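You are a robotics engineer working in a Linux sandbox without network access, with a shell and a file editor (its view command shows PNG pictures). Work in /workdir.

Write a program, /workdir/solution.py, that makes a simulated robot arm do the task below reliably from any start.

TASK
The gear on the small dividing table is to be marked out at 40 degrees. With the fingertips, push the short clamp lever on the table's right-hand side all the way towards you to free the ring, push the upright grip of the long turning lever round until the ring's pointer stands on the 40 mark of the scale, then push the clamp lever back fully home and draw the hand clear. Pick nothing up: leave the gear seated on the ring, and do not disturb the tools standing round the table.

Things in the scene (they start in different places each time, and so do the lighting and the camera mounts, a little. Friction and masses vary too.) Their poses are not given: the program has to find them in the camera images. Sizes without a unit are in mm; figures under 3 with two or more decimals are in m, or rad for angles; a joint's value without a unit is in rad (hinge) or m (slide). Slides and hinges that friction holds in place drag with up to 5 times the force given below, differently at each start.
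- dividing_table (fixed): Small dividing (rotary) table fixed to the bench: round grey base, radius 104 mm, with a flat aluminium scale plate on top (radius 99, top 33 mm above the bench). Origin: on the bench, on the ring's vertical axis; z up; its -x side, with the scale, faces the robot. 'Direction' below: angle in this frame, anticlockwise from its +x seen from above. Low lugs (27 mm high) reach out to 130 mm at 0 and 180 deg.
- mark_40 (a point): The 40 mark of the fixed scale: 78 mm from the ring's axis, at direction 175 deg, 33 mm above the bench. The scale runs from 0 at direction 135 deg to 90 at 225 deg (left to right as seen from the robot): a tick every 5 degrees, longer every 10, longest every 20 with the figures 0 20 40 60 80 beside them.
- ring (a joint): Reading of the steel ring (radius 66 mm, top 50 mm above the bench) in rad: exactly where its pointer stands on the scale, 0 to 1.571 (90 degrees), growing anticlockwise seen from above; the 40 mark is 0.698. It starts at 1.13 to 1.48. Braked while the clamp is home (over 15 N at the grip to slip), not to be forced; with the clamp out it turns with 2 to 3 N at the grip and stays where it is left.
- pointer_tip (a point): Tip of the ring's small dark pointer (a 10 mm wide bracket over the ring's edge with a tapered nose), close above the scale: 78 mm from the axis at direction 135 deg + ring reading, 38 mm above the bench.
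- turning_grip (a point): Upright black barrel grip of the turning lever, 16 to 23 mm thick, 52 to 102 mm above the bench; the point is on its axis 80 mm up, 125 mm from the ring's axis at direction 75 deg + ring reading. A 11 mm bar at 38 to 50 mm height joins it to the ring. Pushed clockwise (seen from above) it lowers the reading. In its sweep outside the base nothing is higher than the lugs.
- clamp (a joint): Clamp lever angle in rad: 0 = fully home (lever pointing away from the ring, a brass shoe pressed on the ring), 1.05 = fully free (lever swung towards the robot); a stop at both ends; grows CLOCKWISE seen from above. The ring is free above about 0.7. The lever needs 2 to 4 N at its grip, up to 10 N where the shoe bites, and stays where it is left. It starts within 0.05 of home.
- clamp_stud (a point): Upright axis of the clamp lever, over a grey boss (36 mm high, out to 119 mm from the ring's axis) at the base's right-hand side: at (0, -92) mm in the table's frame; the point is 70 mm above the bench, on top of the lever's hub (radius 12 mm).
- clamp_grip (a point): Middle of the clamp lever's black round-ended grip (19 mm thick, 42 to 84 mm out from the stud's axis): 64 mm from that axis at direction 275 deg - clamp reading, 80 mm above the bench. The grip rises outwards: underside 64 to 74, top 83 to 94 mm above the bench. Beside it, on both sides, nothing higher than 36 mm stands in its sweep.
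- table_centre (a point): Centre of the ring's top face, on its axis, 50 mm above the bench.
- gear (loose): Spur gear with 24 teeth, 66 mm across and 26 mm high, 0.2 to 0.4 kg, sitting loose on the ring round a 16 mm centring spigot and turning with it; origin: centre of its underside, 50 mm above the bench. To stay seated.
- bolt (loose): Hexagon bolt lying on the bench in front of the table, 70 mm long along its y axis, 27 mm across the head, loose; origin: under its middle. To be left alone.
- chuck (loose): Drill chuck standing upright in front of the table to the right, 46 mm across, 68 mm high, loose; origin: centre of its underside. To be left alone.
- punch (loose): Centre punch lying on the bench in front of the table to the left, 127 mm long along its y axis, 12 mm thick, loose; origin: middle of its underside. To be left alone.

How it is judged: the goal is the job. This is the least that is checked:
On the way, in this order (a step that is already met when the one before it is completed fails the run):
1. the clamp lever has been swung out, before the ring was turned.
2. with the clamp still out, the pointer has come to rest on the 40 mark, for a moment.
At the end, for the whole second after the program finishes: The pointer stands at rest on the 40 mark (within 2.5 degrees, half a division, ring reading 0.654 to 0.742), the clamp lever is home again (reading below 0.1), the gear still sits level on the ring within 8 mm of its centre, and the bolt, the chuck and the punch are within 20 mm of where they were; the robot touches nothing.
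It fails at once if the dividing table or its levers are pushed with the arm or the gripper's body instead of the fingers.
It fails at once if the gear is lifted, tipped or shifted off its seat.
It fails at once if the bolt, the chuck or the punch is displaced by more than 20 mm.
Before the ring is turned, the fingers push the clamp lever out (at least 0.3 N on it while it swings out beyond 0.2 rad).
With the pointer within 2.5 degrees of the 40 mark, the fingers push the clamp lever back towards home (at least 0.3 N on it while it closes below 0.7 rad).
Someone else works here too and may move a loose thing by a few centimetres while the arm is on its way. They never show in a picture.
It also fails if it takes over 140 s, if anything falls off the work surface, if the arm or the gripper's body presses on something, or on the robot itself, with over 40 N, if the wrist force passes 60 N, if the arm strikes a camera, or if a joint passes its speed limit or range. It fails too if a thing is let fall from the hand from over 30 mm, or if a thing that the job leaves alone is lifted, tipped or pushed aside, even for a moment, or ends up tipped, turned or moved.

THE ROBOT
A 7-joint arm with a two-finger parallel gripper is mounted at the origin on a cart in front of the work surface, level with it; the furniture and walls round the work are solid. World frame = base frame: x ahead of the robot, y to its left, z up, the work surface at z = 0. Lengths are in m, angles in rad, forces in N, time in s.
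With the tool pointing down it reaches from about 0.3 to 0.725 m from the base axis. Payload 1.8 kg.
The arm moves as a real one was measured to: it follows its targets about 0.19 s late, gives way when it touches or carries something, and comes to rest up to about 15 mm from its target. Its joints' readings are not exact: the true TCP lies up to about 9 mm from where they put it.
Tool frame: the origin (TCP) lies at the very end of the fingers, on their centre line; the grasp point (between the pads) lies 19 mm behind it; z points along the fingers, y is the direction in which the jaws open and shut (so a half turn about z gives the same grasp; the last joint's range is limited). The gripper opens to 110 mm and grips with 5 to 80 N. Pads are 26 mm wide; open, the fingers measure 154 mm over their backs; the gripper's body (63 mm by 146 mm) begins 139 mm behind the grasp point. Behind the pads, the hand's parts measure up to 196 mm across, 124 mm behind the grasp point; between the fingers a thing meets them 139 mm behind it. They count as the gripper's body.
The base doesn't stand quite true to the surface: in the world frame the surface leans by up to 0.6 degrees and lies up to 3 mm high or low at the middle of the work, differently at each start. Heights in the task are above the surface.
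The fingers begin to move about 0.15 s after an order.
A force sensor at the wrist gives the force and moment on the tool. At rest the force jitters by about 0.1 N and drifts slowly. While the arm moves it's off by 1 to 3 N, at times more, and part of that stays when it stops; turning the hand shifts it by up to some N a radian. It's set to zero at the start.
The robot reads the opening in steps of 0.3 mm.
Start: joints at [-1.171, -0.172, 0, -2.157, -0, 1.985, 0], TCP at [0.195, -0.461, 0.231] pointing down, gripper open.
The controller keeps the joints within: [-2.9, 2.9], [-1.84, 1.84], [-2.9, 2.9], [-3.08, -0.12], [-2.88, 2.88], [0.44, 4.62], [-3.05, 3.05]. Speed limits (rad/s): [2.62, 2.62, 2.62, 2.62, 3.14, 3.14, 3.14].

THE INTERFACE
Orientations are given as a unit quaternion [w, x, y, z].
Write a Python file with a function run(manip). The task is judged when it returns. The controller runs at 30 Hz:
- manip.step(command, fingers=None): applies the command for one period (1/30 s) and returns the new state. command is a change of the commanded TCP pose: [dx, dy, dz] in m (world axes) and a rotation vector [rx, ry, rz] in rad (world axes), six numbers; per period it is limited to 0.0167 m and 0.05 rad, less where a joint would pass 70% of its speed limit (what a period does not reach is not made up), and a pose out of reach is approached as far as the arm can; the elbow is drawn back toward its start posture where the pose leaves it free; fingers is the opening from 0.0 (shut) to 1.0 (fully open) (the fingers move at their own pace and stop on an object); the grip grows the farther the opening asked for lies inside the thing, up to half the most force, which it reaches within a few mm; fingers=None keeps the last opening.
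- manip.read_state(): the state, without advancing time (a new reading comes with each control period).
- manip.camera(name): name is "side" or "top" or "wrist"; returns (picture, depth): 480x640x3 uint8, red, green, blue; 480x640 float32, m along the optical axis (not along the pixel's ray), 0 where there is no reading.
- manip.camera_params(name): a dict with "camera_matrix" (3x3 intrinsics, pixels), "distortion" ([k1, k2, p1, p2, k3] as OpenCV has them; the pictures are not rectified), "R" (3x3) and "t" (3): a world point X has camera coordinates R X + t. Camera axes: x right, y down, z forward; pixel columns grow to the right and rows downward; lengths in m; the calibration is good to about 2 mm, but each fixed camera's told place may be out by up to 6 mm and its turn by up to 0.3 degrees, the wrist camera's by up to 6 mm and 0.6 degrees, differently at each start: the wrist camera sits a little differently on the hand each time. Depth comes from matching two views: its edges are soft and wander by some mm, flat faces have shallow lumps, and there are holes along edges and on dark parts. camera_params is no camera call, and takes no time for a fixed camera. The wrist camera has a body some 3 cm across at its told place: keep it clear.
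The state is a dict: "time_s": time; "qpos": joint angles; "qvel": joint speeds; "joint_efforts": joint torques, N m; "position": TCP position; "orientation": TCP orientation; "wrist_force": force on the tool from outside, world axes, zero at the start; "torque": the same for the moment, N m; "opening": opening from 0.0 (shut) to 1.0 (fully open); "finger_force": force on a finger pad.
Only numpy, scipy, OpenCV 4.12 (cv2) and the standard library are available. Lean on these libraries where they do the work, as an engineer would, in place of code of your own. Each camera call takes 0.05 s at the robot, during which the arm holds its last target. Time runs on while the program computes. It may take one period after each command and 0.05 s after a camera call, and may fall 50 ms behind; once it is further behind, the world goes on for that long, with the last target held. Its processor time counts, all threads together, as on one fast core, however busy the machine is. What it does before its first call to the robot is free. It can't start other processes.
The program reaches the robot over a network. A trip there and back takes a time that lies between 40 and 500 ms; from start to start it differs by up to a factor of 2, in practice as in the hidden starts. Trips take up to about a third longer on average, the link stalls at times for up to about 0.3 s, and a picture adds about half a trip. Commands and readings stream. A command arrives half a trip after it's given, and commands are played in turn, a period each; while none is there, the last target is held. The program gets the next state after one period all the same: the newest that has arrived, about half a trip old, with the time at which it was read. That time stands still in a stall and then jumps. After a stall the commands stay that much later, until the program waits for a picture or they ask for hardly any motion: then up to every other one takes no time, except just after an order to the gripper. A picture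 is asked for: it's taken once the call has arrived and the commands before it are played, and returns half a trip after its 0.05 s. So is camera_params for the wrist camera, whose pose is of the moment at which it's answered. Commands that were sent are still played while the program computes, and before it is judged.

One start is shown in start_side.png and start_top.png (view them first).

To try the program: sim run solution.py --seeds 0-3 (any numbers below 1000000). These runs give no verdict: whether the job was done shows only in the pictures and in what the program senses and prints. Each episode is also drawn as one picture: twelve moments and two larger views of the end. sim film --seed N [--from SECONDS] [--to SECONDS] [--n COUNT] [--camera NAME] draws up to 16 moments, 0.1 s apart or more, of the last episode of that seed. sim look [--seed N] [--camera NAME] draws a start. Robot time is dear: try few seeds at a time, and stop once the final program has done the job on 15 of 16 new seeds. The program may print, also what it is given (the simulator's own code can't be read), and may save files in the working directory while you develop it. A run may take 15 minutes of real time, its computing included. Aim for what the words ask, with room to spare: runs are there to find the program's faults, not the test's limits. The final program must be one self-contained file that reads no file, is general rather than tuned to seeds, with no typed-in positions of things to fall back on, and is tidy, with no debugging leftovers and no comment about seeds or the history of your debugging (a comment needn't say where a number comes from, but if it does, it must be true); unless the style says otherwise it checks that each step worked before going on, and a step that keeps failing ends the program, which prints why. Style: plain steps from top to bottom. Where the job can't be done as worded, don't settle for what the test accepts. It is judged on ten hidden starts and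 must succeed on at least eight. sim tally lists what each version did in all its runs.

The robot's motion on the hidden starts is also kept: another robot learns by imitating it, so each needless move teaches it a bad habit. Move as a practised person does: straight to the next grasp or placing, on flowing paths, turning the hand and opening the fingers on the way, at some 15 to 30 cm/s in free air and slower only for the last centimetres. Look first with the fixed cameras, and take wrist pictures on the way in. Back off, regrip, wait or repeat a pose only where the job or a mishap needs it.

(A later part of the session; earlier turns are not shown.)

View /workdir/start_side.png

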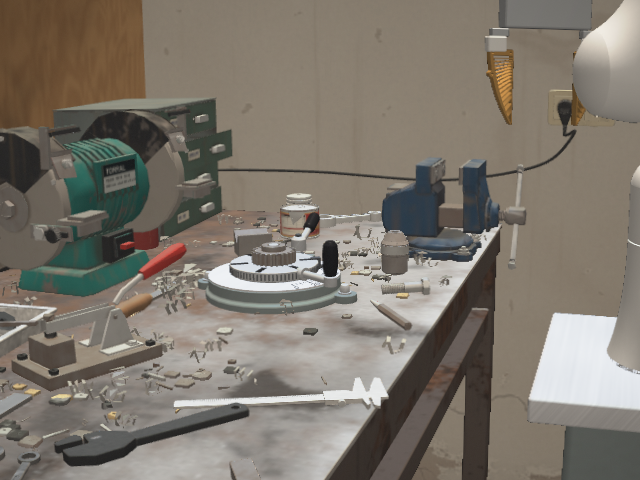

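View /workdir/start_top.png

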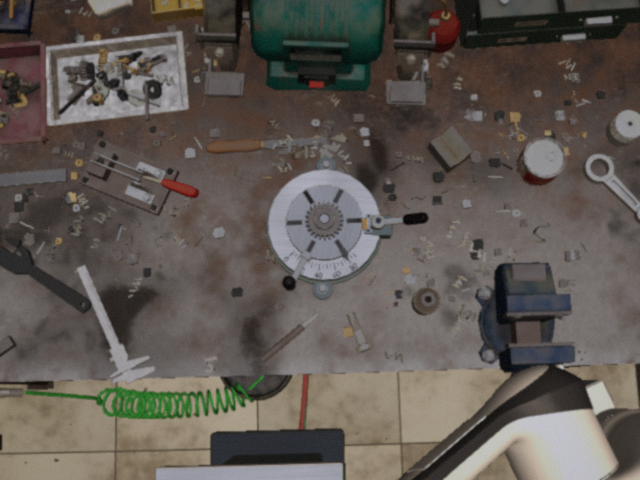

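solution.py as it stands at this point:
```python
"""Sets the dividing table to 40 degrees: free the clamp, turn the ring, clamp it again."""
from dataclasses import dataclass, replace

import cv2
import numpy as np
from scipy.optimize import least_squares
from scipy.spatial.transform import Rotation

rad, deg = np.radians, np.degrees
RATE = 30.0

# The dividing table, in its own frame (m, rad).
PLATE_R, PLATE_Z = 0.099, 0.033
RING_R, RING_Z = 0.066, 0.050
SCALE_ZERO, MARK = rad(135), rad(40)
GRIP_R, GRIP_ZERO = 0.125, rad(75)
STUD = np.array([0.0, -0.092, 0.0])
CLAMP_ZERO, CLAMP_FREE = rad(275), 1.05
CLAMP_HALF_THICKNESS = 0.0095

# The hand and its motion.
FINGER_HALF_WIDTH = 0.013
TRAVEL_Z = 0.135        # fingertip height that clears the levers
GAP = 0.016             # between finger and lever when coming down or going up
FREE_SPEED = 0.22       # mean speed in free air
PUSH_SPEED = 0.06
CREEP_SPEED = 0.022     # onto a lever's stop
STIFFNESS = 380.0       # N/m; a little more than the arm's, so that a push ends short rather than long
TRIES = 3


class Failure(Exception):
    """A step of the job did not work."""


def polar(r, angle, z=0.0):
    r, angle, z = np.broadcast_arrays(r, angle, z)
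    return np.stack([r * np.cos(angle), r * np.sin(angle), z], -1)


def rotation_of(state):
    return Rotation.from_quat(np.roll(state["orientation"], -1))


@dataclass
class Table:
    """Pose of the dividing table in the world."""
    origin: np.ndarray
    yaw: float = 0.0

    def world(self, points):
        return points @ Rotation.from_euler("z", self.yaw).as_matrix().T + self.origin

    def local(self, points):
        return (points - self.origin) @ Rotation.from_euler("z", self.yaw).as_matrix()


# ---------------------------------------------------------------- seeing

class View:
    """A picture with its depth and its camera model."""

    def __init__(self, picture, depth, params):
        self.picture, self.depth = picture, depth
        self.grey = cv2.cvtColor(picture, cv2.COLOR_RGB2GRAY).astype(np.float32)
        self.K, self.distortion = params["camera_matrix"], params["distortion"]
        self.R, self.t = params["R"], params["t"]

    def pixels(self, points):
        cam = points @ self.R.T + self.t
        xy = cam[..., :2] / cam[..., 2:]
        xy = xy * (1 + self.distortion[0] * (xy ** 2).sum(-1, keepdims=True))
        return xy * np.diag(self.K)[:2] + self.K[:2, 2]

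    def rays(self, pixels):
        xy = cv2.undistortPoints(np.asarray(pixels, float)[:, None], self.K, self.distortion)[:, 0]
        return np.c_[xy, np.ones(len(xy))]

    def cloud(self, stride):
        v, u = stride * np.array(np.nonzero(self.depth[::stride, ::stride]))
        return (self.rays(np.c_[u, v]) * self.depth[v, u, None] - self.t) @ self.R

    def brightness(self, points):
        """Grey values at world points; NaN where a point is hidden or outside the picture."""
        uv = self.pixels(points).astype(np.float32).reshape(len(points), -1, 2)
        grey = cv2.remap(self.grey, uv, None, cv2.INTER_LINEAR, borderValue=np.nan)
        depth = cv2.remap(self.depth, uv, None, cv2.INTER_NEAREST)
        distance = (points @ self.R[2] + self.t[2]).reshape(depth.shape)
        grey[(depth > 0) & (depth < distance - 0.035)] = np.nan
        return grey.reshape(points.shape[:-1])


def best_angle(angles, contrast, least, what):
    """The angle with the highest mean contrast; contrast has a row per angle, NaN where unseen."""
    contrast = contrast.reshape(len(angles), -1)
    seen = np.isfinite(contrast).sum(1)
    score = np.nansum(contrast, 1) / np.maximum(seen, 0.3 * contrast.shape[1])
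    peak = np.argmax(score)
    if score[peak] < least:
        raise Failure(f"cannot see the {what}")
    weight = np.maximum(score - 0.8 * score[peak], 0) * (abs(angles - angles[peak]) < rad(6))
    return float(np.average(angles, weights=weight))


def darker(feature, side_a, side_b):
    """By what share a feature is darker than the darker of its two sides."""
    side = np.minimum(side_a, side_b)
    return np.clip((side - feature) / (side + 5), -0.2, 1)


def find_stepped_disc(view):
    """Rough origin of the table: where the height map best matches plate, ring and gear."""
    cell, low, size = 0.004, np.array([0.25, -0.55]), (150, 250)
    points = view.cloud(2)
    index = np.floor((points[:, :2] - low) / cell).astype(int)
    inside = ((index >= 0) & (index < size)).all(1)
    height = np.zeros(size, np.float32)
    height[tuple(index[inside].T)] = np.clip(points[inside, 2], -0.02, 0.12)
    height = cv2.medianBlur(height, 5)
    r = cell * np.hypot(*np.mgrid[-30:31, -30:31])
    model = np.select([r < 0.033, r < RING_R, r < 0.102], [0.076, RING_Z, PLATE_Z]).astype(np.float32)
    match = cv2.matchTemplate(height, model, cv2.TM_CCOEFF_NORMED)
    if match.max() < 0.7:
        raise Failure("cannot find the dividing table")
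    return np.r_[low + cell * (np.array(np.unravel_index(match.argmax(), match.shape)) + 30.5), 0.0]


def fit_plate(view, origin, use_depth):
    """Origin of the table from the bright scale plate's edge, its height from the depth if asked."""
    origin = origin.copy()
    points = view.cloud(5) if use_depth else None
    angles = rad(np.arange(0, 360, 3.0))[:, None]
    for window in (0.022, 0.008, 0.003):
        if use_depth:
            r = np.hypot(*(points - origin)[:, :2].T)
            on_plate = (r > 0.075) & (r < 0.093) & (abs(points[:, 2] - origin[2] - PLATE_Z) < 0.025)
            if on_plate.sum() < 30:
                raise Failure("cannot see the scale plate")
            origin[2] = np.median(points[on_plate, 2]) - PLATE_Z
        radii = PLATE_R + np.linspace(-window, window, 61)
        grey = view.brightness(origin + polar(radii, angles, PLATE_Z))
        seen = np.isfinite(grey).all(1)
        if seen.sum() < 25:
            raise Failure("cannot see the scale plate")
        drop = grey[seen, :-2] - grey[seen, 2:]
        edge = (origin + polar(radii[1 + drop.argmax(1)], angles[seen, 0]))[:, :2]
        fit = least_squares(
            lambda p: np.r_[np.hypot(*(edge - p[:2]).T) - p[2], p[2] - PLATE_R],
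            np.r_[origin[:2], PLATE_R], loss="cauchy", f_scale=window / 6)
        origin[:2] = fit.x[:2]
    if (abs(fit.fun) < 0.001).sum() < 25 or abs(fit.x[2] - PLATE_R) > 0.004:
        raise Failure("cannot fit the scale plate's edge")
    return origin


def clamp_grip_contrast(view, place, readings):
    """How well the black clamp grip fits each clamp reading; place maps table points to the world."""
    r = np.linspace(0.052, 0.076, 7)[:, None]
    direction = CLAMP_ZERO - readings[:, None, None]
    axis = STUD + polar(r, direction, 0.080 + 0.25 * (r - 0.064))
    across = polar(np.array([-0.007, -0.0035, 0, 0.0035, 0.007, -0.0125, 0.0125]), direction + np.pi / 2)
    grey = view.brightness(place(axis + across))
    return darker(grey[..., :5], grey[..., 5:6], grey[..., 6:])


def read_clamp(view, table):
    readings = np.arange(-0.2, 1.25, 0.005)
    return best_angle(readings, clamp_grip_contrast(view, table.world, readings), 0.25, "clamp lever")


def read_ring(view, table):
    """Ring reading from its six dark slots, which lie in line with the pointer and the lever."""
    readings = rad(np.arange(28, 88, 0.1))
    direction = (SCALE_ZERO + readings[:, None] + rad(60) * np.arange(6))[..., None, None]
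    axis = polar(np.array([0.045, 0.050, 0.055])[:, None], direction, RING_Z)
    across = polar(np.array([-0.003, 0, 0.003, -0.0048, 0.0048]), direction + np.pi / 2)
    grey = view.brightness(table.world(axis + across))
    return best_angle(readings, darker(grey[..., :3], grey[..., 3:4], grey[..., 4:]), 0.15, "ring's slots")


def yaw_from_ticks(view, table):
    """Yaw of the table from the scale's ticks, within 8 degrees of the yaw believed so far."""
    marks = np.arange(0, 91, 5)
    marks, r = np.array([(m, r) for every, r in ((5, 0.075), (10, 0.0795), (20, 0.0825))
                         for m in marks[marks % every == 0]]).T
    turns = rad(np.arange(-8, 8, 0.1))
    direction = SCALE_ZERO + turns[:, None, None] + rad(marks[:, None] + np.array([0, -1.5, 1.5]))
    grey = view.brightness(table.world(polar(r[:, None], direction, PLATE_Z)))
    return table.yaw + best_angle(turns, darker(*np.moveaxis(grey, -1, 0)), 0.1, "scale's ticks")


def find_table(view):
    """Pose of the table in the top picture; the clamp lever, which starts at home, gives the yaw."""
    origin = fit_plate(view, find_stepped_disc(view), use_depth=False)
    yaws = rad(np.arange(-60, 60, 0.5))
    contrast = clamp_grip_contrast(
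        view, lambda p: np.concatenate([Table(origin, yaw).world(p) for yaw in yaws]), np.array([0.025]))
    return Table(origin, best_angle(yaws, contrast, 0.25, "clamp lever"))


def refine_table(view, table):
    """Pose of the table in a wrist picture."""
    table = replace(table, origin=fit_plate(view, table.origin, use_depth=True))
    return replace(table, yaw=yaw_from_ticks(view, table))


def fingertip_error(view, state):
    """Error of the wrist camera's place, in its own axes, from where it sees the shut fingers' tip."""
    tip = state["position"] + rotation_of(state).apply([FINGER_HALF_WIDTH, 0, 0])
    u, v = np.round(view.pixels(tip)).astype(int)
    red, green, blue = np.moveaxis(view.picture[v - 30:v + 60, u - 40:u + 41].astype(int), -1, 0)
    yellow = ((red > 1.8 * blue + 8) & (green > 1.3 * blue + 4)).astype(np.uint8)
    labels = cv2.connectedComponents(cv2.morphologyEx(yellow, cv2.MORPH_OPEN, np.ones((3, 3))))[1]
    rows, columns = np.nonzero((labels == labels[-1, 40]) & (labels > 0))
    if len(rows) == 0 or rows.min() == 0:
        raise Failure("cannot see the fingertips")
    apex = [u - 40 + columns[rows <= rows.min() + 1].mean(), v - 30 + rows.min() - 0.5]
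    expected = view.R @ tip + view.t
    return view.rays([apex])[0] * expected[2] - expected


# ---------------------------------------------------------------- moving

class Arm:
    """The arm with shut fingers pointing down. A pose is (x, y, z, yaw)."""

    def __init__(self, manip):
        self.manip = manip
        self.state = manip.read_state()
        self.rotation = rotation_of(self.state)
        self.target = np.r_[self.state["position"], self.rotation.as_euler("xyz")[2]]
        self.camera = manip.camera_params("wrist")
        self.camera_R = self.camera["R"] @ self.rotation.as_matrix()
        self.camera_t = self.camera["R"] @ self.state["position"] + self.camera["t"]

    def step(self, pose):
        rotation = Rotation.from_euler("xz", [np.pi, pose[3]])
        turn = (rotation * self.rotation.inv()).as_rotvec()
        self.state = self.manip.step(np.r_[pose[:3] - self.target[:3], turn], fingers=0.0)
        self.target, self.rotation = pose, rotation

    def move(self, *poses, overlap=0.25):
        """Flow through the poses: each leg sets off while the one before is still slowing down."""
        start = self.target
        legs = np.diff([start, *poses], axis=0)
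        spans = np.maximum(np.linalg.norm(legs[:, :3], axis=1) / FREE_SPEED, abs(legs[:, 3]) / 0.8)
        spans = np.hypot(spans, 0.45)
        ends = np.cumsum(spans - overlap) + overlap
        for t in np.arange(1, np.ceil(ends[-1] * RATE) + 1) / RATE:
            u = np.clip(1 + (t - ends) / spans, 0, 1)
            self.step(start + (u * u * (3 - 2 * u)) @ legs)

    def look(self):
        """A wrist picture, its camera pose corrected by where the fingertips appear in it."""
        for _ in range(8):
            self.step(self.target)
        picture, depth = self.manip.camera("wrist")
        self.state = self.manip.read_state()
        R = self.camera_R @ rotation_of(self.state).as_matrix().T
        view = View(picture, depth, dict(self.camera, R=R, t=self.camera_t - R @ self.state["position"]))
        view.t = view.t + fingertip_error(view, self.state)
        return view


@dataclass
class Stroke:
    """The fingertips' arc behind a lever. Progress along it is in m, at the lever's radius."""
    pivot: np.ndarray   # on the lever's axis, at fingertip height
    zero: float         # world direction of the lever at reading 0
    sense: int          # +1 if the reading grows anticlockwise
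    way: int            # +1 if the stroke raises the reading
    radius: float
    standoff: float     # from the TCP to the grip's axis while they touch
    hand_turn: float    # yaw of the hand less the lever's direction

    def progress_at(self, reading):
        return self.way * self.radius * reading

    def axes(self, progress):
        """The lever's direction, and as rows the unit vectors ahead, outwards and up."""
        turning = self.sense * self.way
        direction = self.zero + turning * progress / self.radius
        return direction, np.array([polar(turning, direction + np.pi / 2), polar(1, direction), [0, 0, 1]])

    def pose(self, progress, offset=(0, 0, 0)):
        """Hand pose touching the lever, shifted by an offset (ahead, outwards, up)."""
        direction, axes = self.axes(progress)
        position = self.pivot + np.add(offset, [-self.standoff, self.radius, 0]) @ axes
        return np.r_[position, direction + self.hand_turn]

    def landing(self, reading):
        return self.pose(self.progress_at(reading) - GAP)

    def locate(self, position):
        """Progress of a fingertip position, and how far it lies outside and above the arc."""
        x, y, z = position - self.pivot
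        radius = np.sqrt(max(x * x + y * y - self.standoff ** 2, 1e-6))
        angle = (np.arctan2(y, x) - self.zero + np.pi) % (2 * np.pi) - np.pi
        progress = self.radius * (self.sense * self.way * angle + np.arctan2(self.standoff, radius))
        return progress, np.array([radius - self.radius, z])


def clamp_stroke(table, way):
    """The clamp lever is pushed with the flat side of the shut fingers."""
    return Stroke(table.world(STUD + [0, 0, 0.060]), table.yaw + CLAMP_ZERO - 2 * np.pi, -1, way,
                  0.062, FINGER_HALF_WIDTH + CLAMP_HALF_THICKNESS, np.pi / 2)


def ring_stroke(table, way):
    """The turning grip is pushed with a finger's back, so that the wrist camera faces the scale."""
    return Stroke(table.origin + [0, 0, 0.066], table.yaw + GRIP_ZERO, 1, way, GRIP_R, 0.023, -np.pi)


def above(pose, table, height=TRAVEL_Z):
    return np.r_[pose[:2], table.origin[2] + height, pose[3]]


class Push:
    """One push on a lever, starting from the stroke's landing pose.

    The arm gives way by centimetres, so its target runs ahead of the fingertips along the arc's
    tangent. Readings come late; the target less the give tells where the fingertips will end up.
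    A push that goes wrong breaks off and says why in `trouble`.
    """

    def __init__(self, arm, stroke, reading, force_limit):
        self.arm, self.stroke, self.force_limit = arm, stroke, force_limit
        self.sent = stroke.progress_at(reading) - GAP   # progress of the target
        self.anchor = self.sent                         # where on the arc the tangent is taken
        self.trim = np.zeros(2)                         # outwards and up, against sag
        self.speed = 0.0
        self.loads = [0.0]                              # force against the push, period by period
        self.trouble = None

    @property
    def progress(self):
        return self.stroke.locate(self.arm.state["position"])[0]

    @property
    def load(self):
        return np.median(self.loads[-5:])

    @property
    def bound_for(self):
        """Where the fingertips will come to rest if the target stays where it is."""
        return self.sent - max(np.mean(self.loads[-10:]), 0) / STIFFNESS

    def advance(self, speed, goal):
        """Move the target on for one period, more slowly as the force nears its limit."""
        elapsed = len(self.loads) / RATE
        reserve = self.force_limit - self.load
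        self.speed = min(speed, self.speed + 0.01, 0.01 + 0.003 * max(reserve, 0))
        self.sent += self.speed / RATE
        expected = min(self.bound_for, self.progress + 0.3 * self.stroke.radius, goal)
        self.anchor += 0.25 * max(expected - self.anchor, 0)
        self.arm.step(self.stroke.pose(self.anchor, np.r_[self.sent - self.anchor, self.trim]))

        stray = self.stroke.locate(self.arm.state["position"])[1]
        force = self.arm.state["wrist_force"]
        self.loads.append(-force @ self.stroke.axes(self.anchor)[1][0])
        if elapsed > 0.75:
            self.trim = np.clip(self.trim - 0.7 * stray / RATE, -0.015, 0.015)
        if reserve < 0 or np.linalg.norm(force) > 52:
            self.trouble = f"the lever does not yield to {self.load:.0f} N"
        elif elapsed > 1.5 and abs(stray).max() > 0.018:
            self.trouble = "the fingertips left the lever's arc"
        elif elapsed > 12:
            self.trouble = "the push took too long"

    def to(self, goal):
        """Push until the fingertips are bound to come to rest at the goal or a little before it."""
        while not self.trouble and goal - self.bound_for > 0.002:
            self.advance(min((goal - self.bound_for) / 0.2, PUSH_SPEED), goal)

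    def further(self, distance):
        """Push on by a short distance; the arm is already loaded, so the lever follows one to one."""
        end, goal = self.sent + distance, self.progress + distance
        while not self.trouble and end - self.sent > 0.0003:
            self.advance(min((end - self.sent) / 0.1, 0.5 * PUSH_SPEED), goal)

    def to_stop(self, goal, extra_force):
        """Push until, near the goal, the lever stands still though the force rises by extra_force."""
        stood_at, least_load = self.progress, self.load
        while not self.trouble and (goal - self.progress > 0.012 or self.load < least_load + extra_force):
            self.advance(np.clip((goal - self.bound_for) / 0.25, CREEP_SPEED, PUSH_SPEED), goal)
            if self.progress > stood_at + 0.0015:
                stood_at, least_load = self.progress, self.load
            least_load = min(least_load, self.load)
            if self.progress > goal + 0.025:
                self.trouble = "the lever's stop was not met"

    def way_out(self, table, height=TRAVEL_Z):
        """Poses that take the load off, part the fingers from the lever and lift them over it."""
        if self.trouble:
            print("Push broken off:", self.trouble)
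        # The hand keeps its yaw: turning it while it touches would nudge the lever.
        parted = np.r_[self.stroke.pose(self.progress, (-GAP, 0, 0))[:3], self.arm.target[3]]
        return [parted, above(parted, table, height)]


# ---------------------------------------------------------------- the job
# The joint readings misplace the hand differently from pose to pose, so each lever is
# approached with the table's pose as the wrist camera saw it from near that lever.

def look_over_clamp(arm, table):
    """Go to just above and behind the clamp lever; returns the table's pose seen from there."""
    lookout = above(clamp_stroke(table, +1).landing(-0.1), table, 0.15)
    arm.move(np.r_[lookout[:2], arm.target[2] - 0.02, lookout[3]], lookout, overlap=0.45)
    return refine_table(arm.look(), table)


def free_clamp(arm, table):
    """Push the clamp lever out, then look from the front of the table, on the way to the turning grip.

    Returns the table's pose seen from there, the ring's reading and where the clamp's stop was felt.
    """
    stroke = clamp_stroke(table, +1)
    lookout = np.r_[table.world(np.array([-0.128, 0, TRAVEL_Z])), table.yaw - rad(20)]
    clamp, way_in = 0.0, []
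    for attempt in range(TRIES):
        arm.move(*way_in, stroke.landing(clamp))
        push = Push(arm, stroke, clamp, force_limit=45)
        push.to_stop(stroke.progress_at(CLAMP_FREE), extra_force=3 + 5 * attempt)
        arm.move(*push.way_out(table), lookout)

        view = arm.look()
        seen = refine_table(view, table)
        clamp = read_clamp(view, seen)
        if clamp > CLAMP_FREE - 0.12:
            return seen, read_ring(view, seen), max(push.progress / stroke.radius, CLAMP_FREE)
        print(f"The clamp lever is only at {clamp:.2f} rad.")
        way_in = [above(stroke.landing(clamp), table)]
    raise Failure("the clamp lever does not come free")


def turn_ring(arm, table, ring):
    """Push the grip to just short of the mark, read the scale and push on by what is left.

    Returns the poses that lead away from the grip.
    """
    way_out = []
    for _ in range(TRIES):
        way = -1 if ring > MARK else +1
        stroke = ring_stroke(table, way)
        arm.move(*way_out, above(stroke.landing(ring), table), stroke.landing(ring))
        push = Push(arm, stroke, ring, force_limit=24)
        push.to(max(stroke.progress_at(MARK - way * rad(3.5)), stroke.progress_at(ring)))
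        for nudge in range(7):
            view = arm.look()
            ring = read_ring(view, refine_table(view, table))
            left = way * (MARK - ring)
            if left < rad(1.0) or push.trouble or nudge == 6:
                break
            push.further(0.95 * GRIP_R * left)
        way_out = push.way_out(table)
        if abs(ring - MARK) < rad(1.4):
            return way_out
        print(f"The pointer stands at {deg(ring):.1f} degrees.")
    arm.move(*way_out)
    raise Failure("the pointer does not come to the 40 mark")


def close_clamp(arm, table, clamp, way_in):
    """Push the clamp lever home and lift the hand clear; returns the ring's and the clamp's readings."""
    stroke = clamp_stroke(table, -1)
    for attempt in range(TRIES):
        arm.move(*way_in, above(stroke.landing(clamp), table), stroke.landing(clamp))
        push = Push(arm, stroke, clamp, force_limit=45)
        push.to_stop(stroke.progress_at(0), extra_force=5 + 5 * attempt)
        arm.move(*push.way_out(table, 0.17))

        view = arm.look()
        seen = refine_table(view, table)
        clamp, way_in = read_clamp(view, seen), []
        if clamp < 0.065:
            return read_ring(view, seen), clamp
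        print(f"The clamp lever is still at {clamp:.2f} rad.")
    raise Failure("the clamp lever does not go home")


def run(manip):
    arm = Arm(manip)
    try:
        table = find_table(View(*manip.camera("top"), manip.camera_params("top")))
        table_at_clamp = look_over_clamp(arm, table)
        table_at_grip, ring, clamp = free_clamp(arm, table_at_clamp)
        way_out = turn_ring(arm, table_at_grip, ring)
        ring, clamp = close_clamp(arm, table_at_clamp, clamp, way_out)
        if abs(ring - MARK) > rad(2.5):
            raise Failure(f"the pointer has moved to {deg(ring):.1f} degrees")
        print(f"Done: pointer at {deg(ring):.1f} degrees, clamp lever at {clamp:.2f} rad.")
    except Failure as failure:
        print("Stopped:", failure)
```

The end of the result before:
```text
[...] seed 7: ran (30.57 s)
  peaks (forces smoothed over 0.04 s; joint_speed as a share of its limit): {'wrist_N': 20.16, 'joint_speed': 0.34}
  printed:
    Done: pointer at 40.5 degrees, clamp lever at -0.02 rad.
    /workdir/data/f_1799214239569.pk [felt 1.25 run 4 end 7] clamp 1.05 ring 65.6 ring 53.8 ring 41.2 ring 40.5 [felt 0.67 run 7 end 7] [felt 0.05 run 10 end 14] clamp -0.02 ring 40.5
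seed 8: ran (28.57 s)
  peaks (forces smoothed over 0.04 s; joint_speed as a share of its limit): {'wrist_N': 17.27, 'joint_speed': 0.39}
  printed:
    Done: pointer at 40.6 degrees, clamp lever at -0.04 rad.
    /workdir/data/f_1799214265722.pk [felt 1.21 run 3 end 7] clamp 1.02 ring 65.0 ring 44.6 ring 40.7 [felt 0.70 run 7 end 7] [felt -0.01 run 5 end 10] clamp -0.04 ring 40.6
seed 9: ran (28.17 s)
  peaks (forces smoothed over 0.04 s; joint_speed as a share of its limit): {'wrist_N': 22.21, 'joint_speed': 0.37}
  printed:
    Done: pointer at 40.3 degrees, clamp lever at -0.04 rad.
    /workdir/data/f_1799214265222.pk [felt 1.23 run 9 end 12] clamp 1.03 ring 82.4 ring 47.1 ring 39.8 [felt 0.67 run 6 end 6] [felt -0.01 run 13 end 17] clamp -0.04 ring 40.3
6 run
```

```bash
cd /workdir; python3 - <<'E'
s=open('solution.py').read()
a='''        while not self.trouble and goal - self.bound_for > 0.002:
            self.advance(min((goal - self.bound_for) / 0.2, PUSH_SPEED), goal)
'''
b='''        drag_known = 1.7 * RATE   # periods until the lever's drag shows in the readings
        while not self.trouble and (goal - self.bound_for > 0.002 or len(self.loads) < drag_known):
            self.advance(np.clip((goal - self.bound_for) / 0.2, 0, PUSH_SPEED), goal)
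'''
assert a in s; s=s.replace(a,b); open('solution.py','w').write(s)
s=s.replace("        ring, clamp = close_clamp(","""        def peek():
            v=arm.look();read_ring(v,refine_table(v,table_at_grip))
        peek();peek();arm.move(*way_out);peek();way_out=[]
        arm.move(above(clamp_stroke(table_at_clamp,-1).landing(-.25),table_at_clamp,.17));v=arm.look();read_ring(v,refine_table(v,table_at_clamp))
        ring, clamp = close_clamp(""")
open('dbg.py','w').write(s+open('harness.txt').read())
E
sim run dbg.py --seeds 3 | grep -v drawn
```

```text
seed 3: ran (35.17 s)
  peaks (forces smoothed over 0.04 s; joint_speed as a share of its limit): {'wrist_N': 22.66, 'joint_speed': 0.48}
  printed:
    Done: pointer at 38.7 degrees, clamp lever at -0.01 rad.
    /workdir/data/f_1799214327760.pk [felt 1.21 run 9 end 12] clamp 1.05 ring 82.9 ring 47.0 ring 39.6 [felt 0.66 run 3 end 3] ring 39.6 ring 39.6 ring 39.4 ring 39.4 [felt 0.01 run 12 end 16] clamp -0.01 ring 38.7
1 run
```

```bash
cd /workdir; python3 - <<'E'
s=open('solution.py').read()
def rep(a,b):
    global s
    assert s.count(a)==1,a
    s=s.replace(a,b)
rep("GRIP_R, GRIP_ZERO","AIM = MARK + rad(0.3)   # the closing clamp can drag the ring down a little\nGRIP_R, GRIP_ZERO")
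rep("if ring > MARK else","if ring > AIM else")
rep("progress_at(MARK - way * rad(3.5))","progress_at(AIM - way * rad(3.0))")
rep("left = way * (MARK - ring)","left = way * (AIM - ring)")
rep("left < rad(1.0)","left < rad(0.9)")
rep("abs(ring - MARK) < rad(1.4)","abs(ring - AIM) < rad(1.2)")
open('solution.py','w').write(s)
open('dbg.py','w').write(s+open('harness.txt').read()+'''
_f,_ts=Push.further,Push.to_stop
_n=[0,0]
def _f2(self,d):
    _n[0]+=1;_f(self,d+(0.009 if _n[0]==1 else 0))
def _t2(self,g,extra_force):
    _n[1]+=1
    if _n[1] in (1,3): self.to(g-0.02)
    else: _ts(self,g,extra_force)
Push.further,Push.to_stop=_f2,_t2
''')
E
sim run dbg.py --seeds 10-11 | grep -v drawn
```

```text
seed 10: ran (10.44 s)
  peaks (forces smoothed over 0.04 s; joint_speed as a share of its limit): {'wrist_N': 7.17, 'joint_speed': 0.39}
  printed:
    Stopped: cannot see the clamp lever
    /workdir/data/f_1799214368219.pk [felt 0.38 run 1 end 6]
seed 11: ran (10.32 s)
  peaks (forces smoothed over 0.04 s; joint_speed as a share of its limit): {'wrist_N': 11.25, 'joint_speed': 0.34}
  printed:
    Stopped: cannot see the clamp lever
    /workdir/data/f_1799214369372.pk [felt 0.30 run 5 end 10]
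2 run
```

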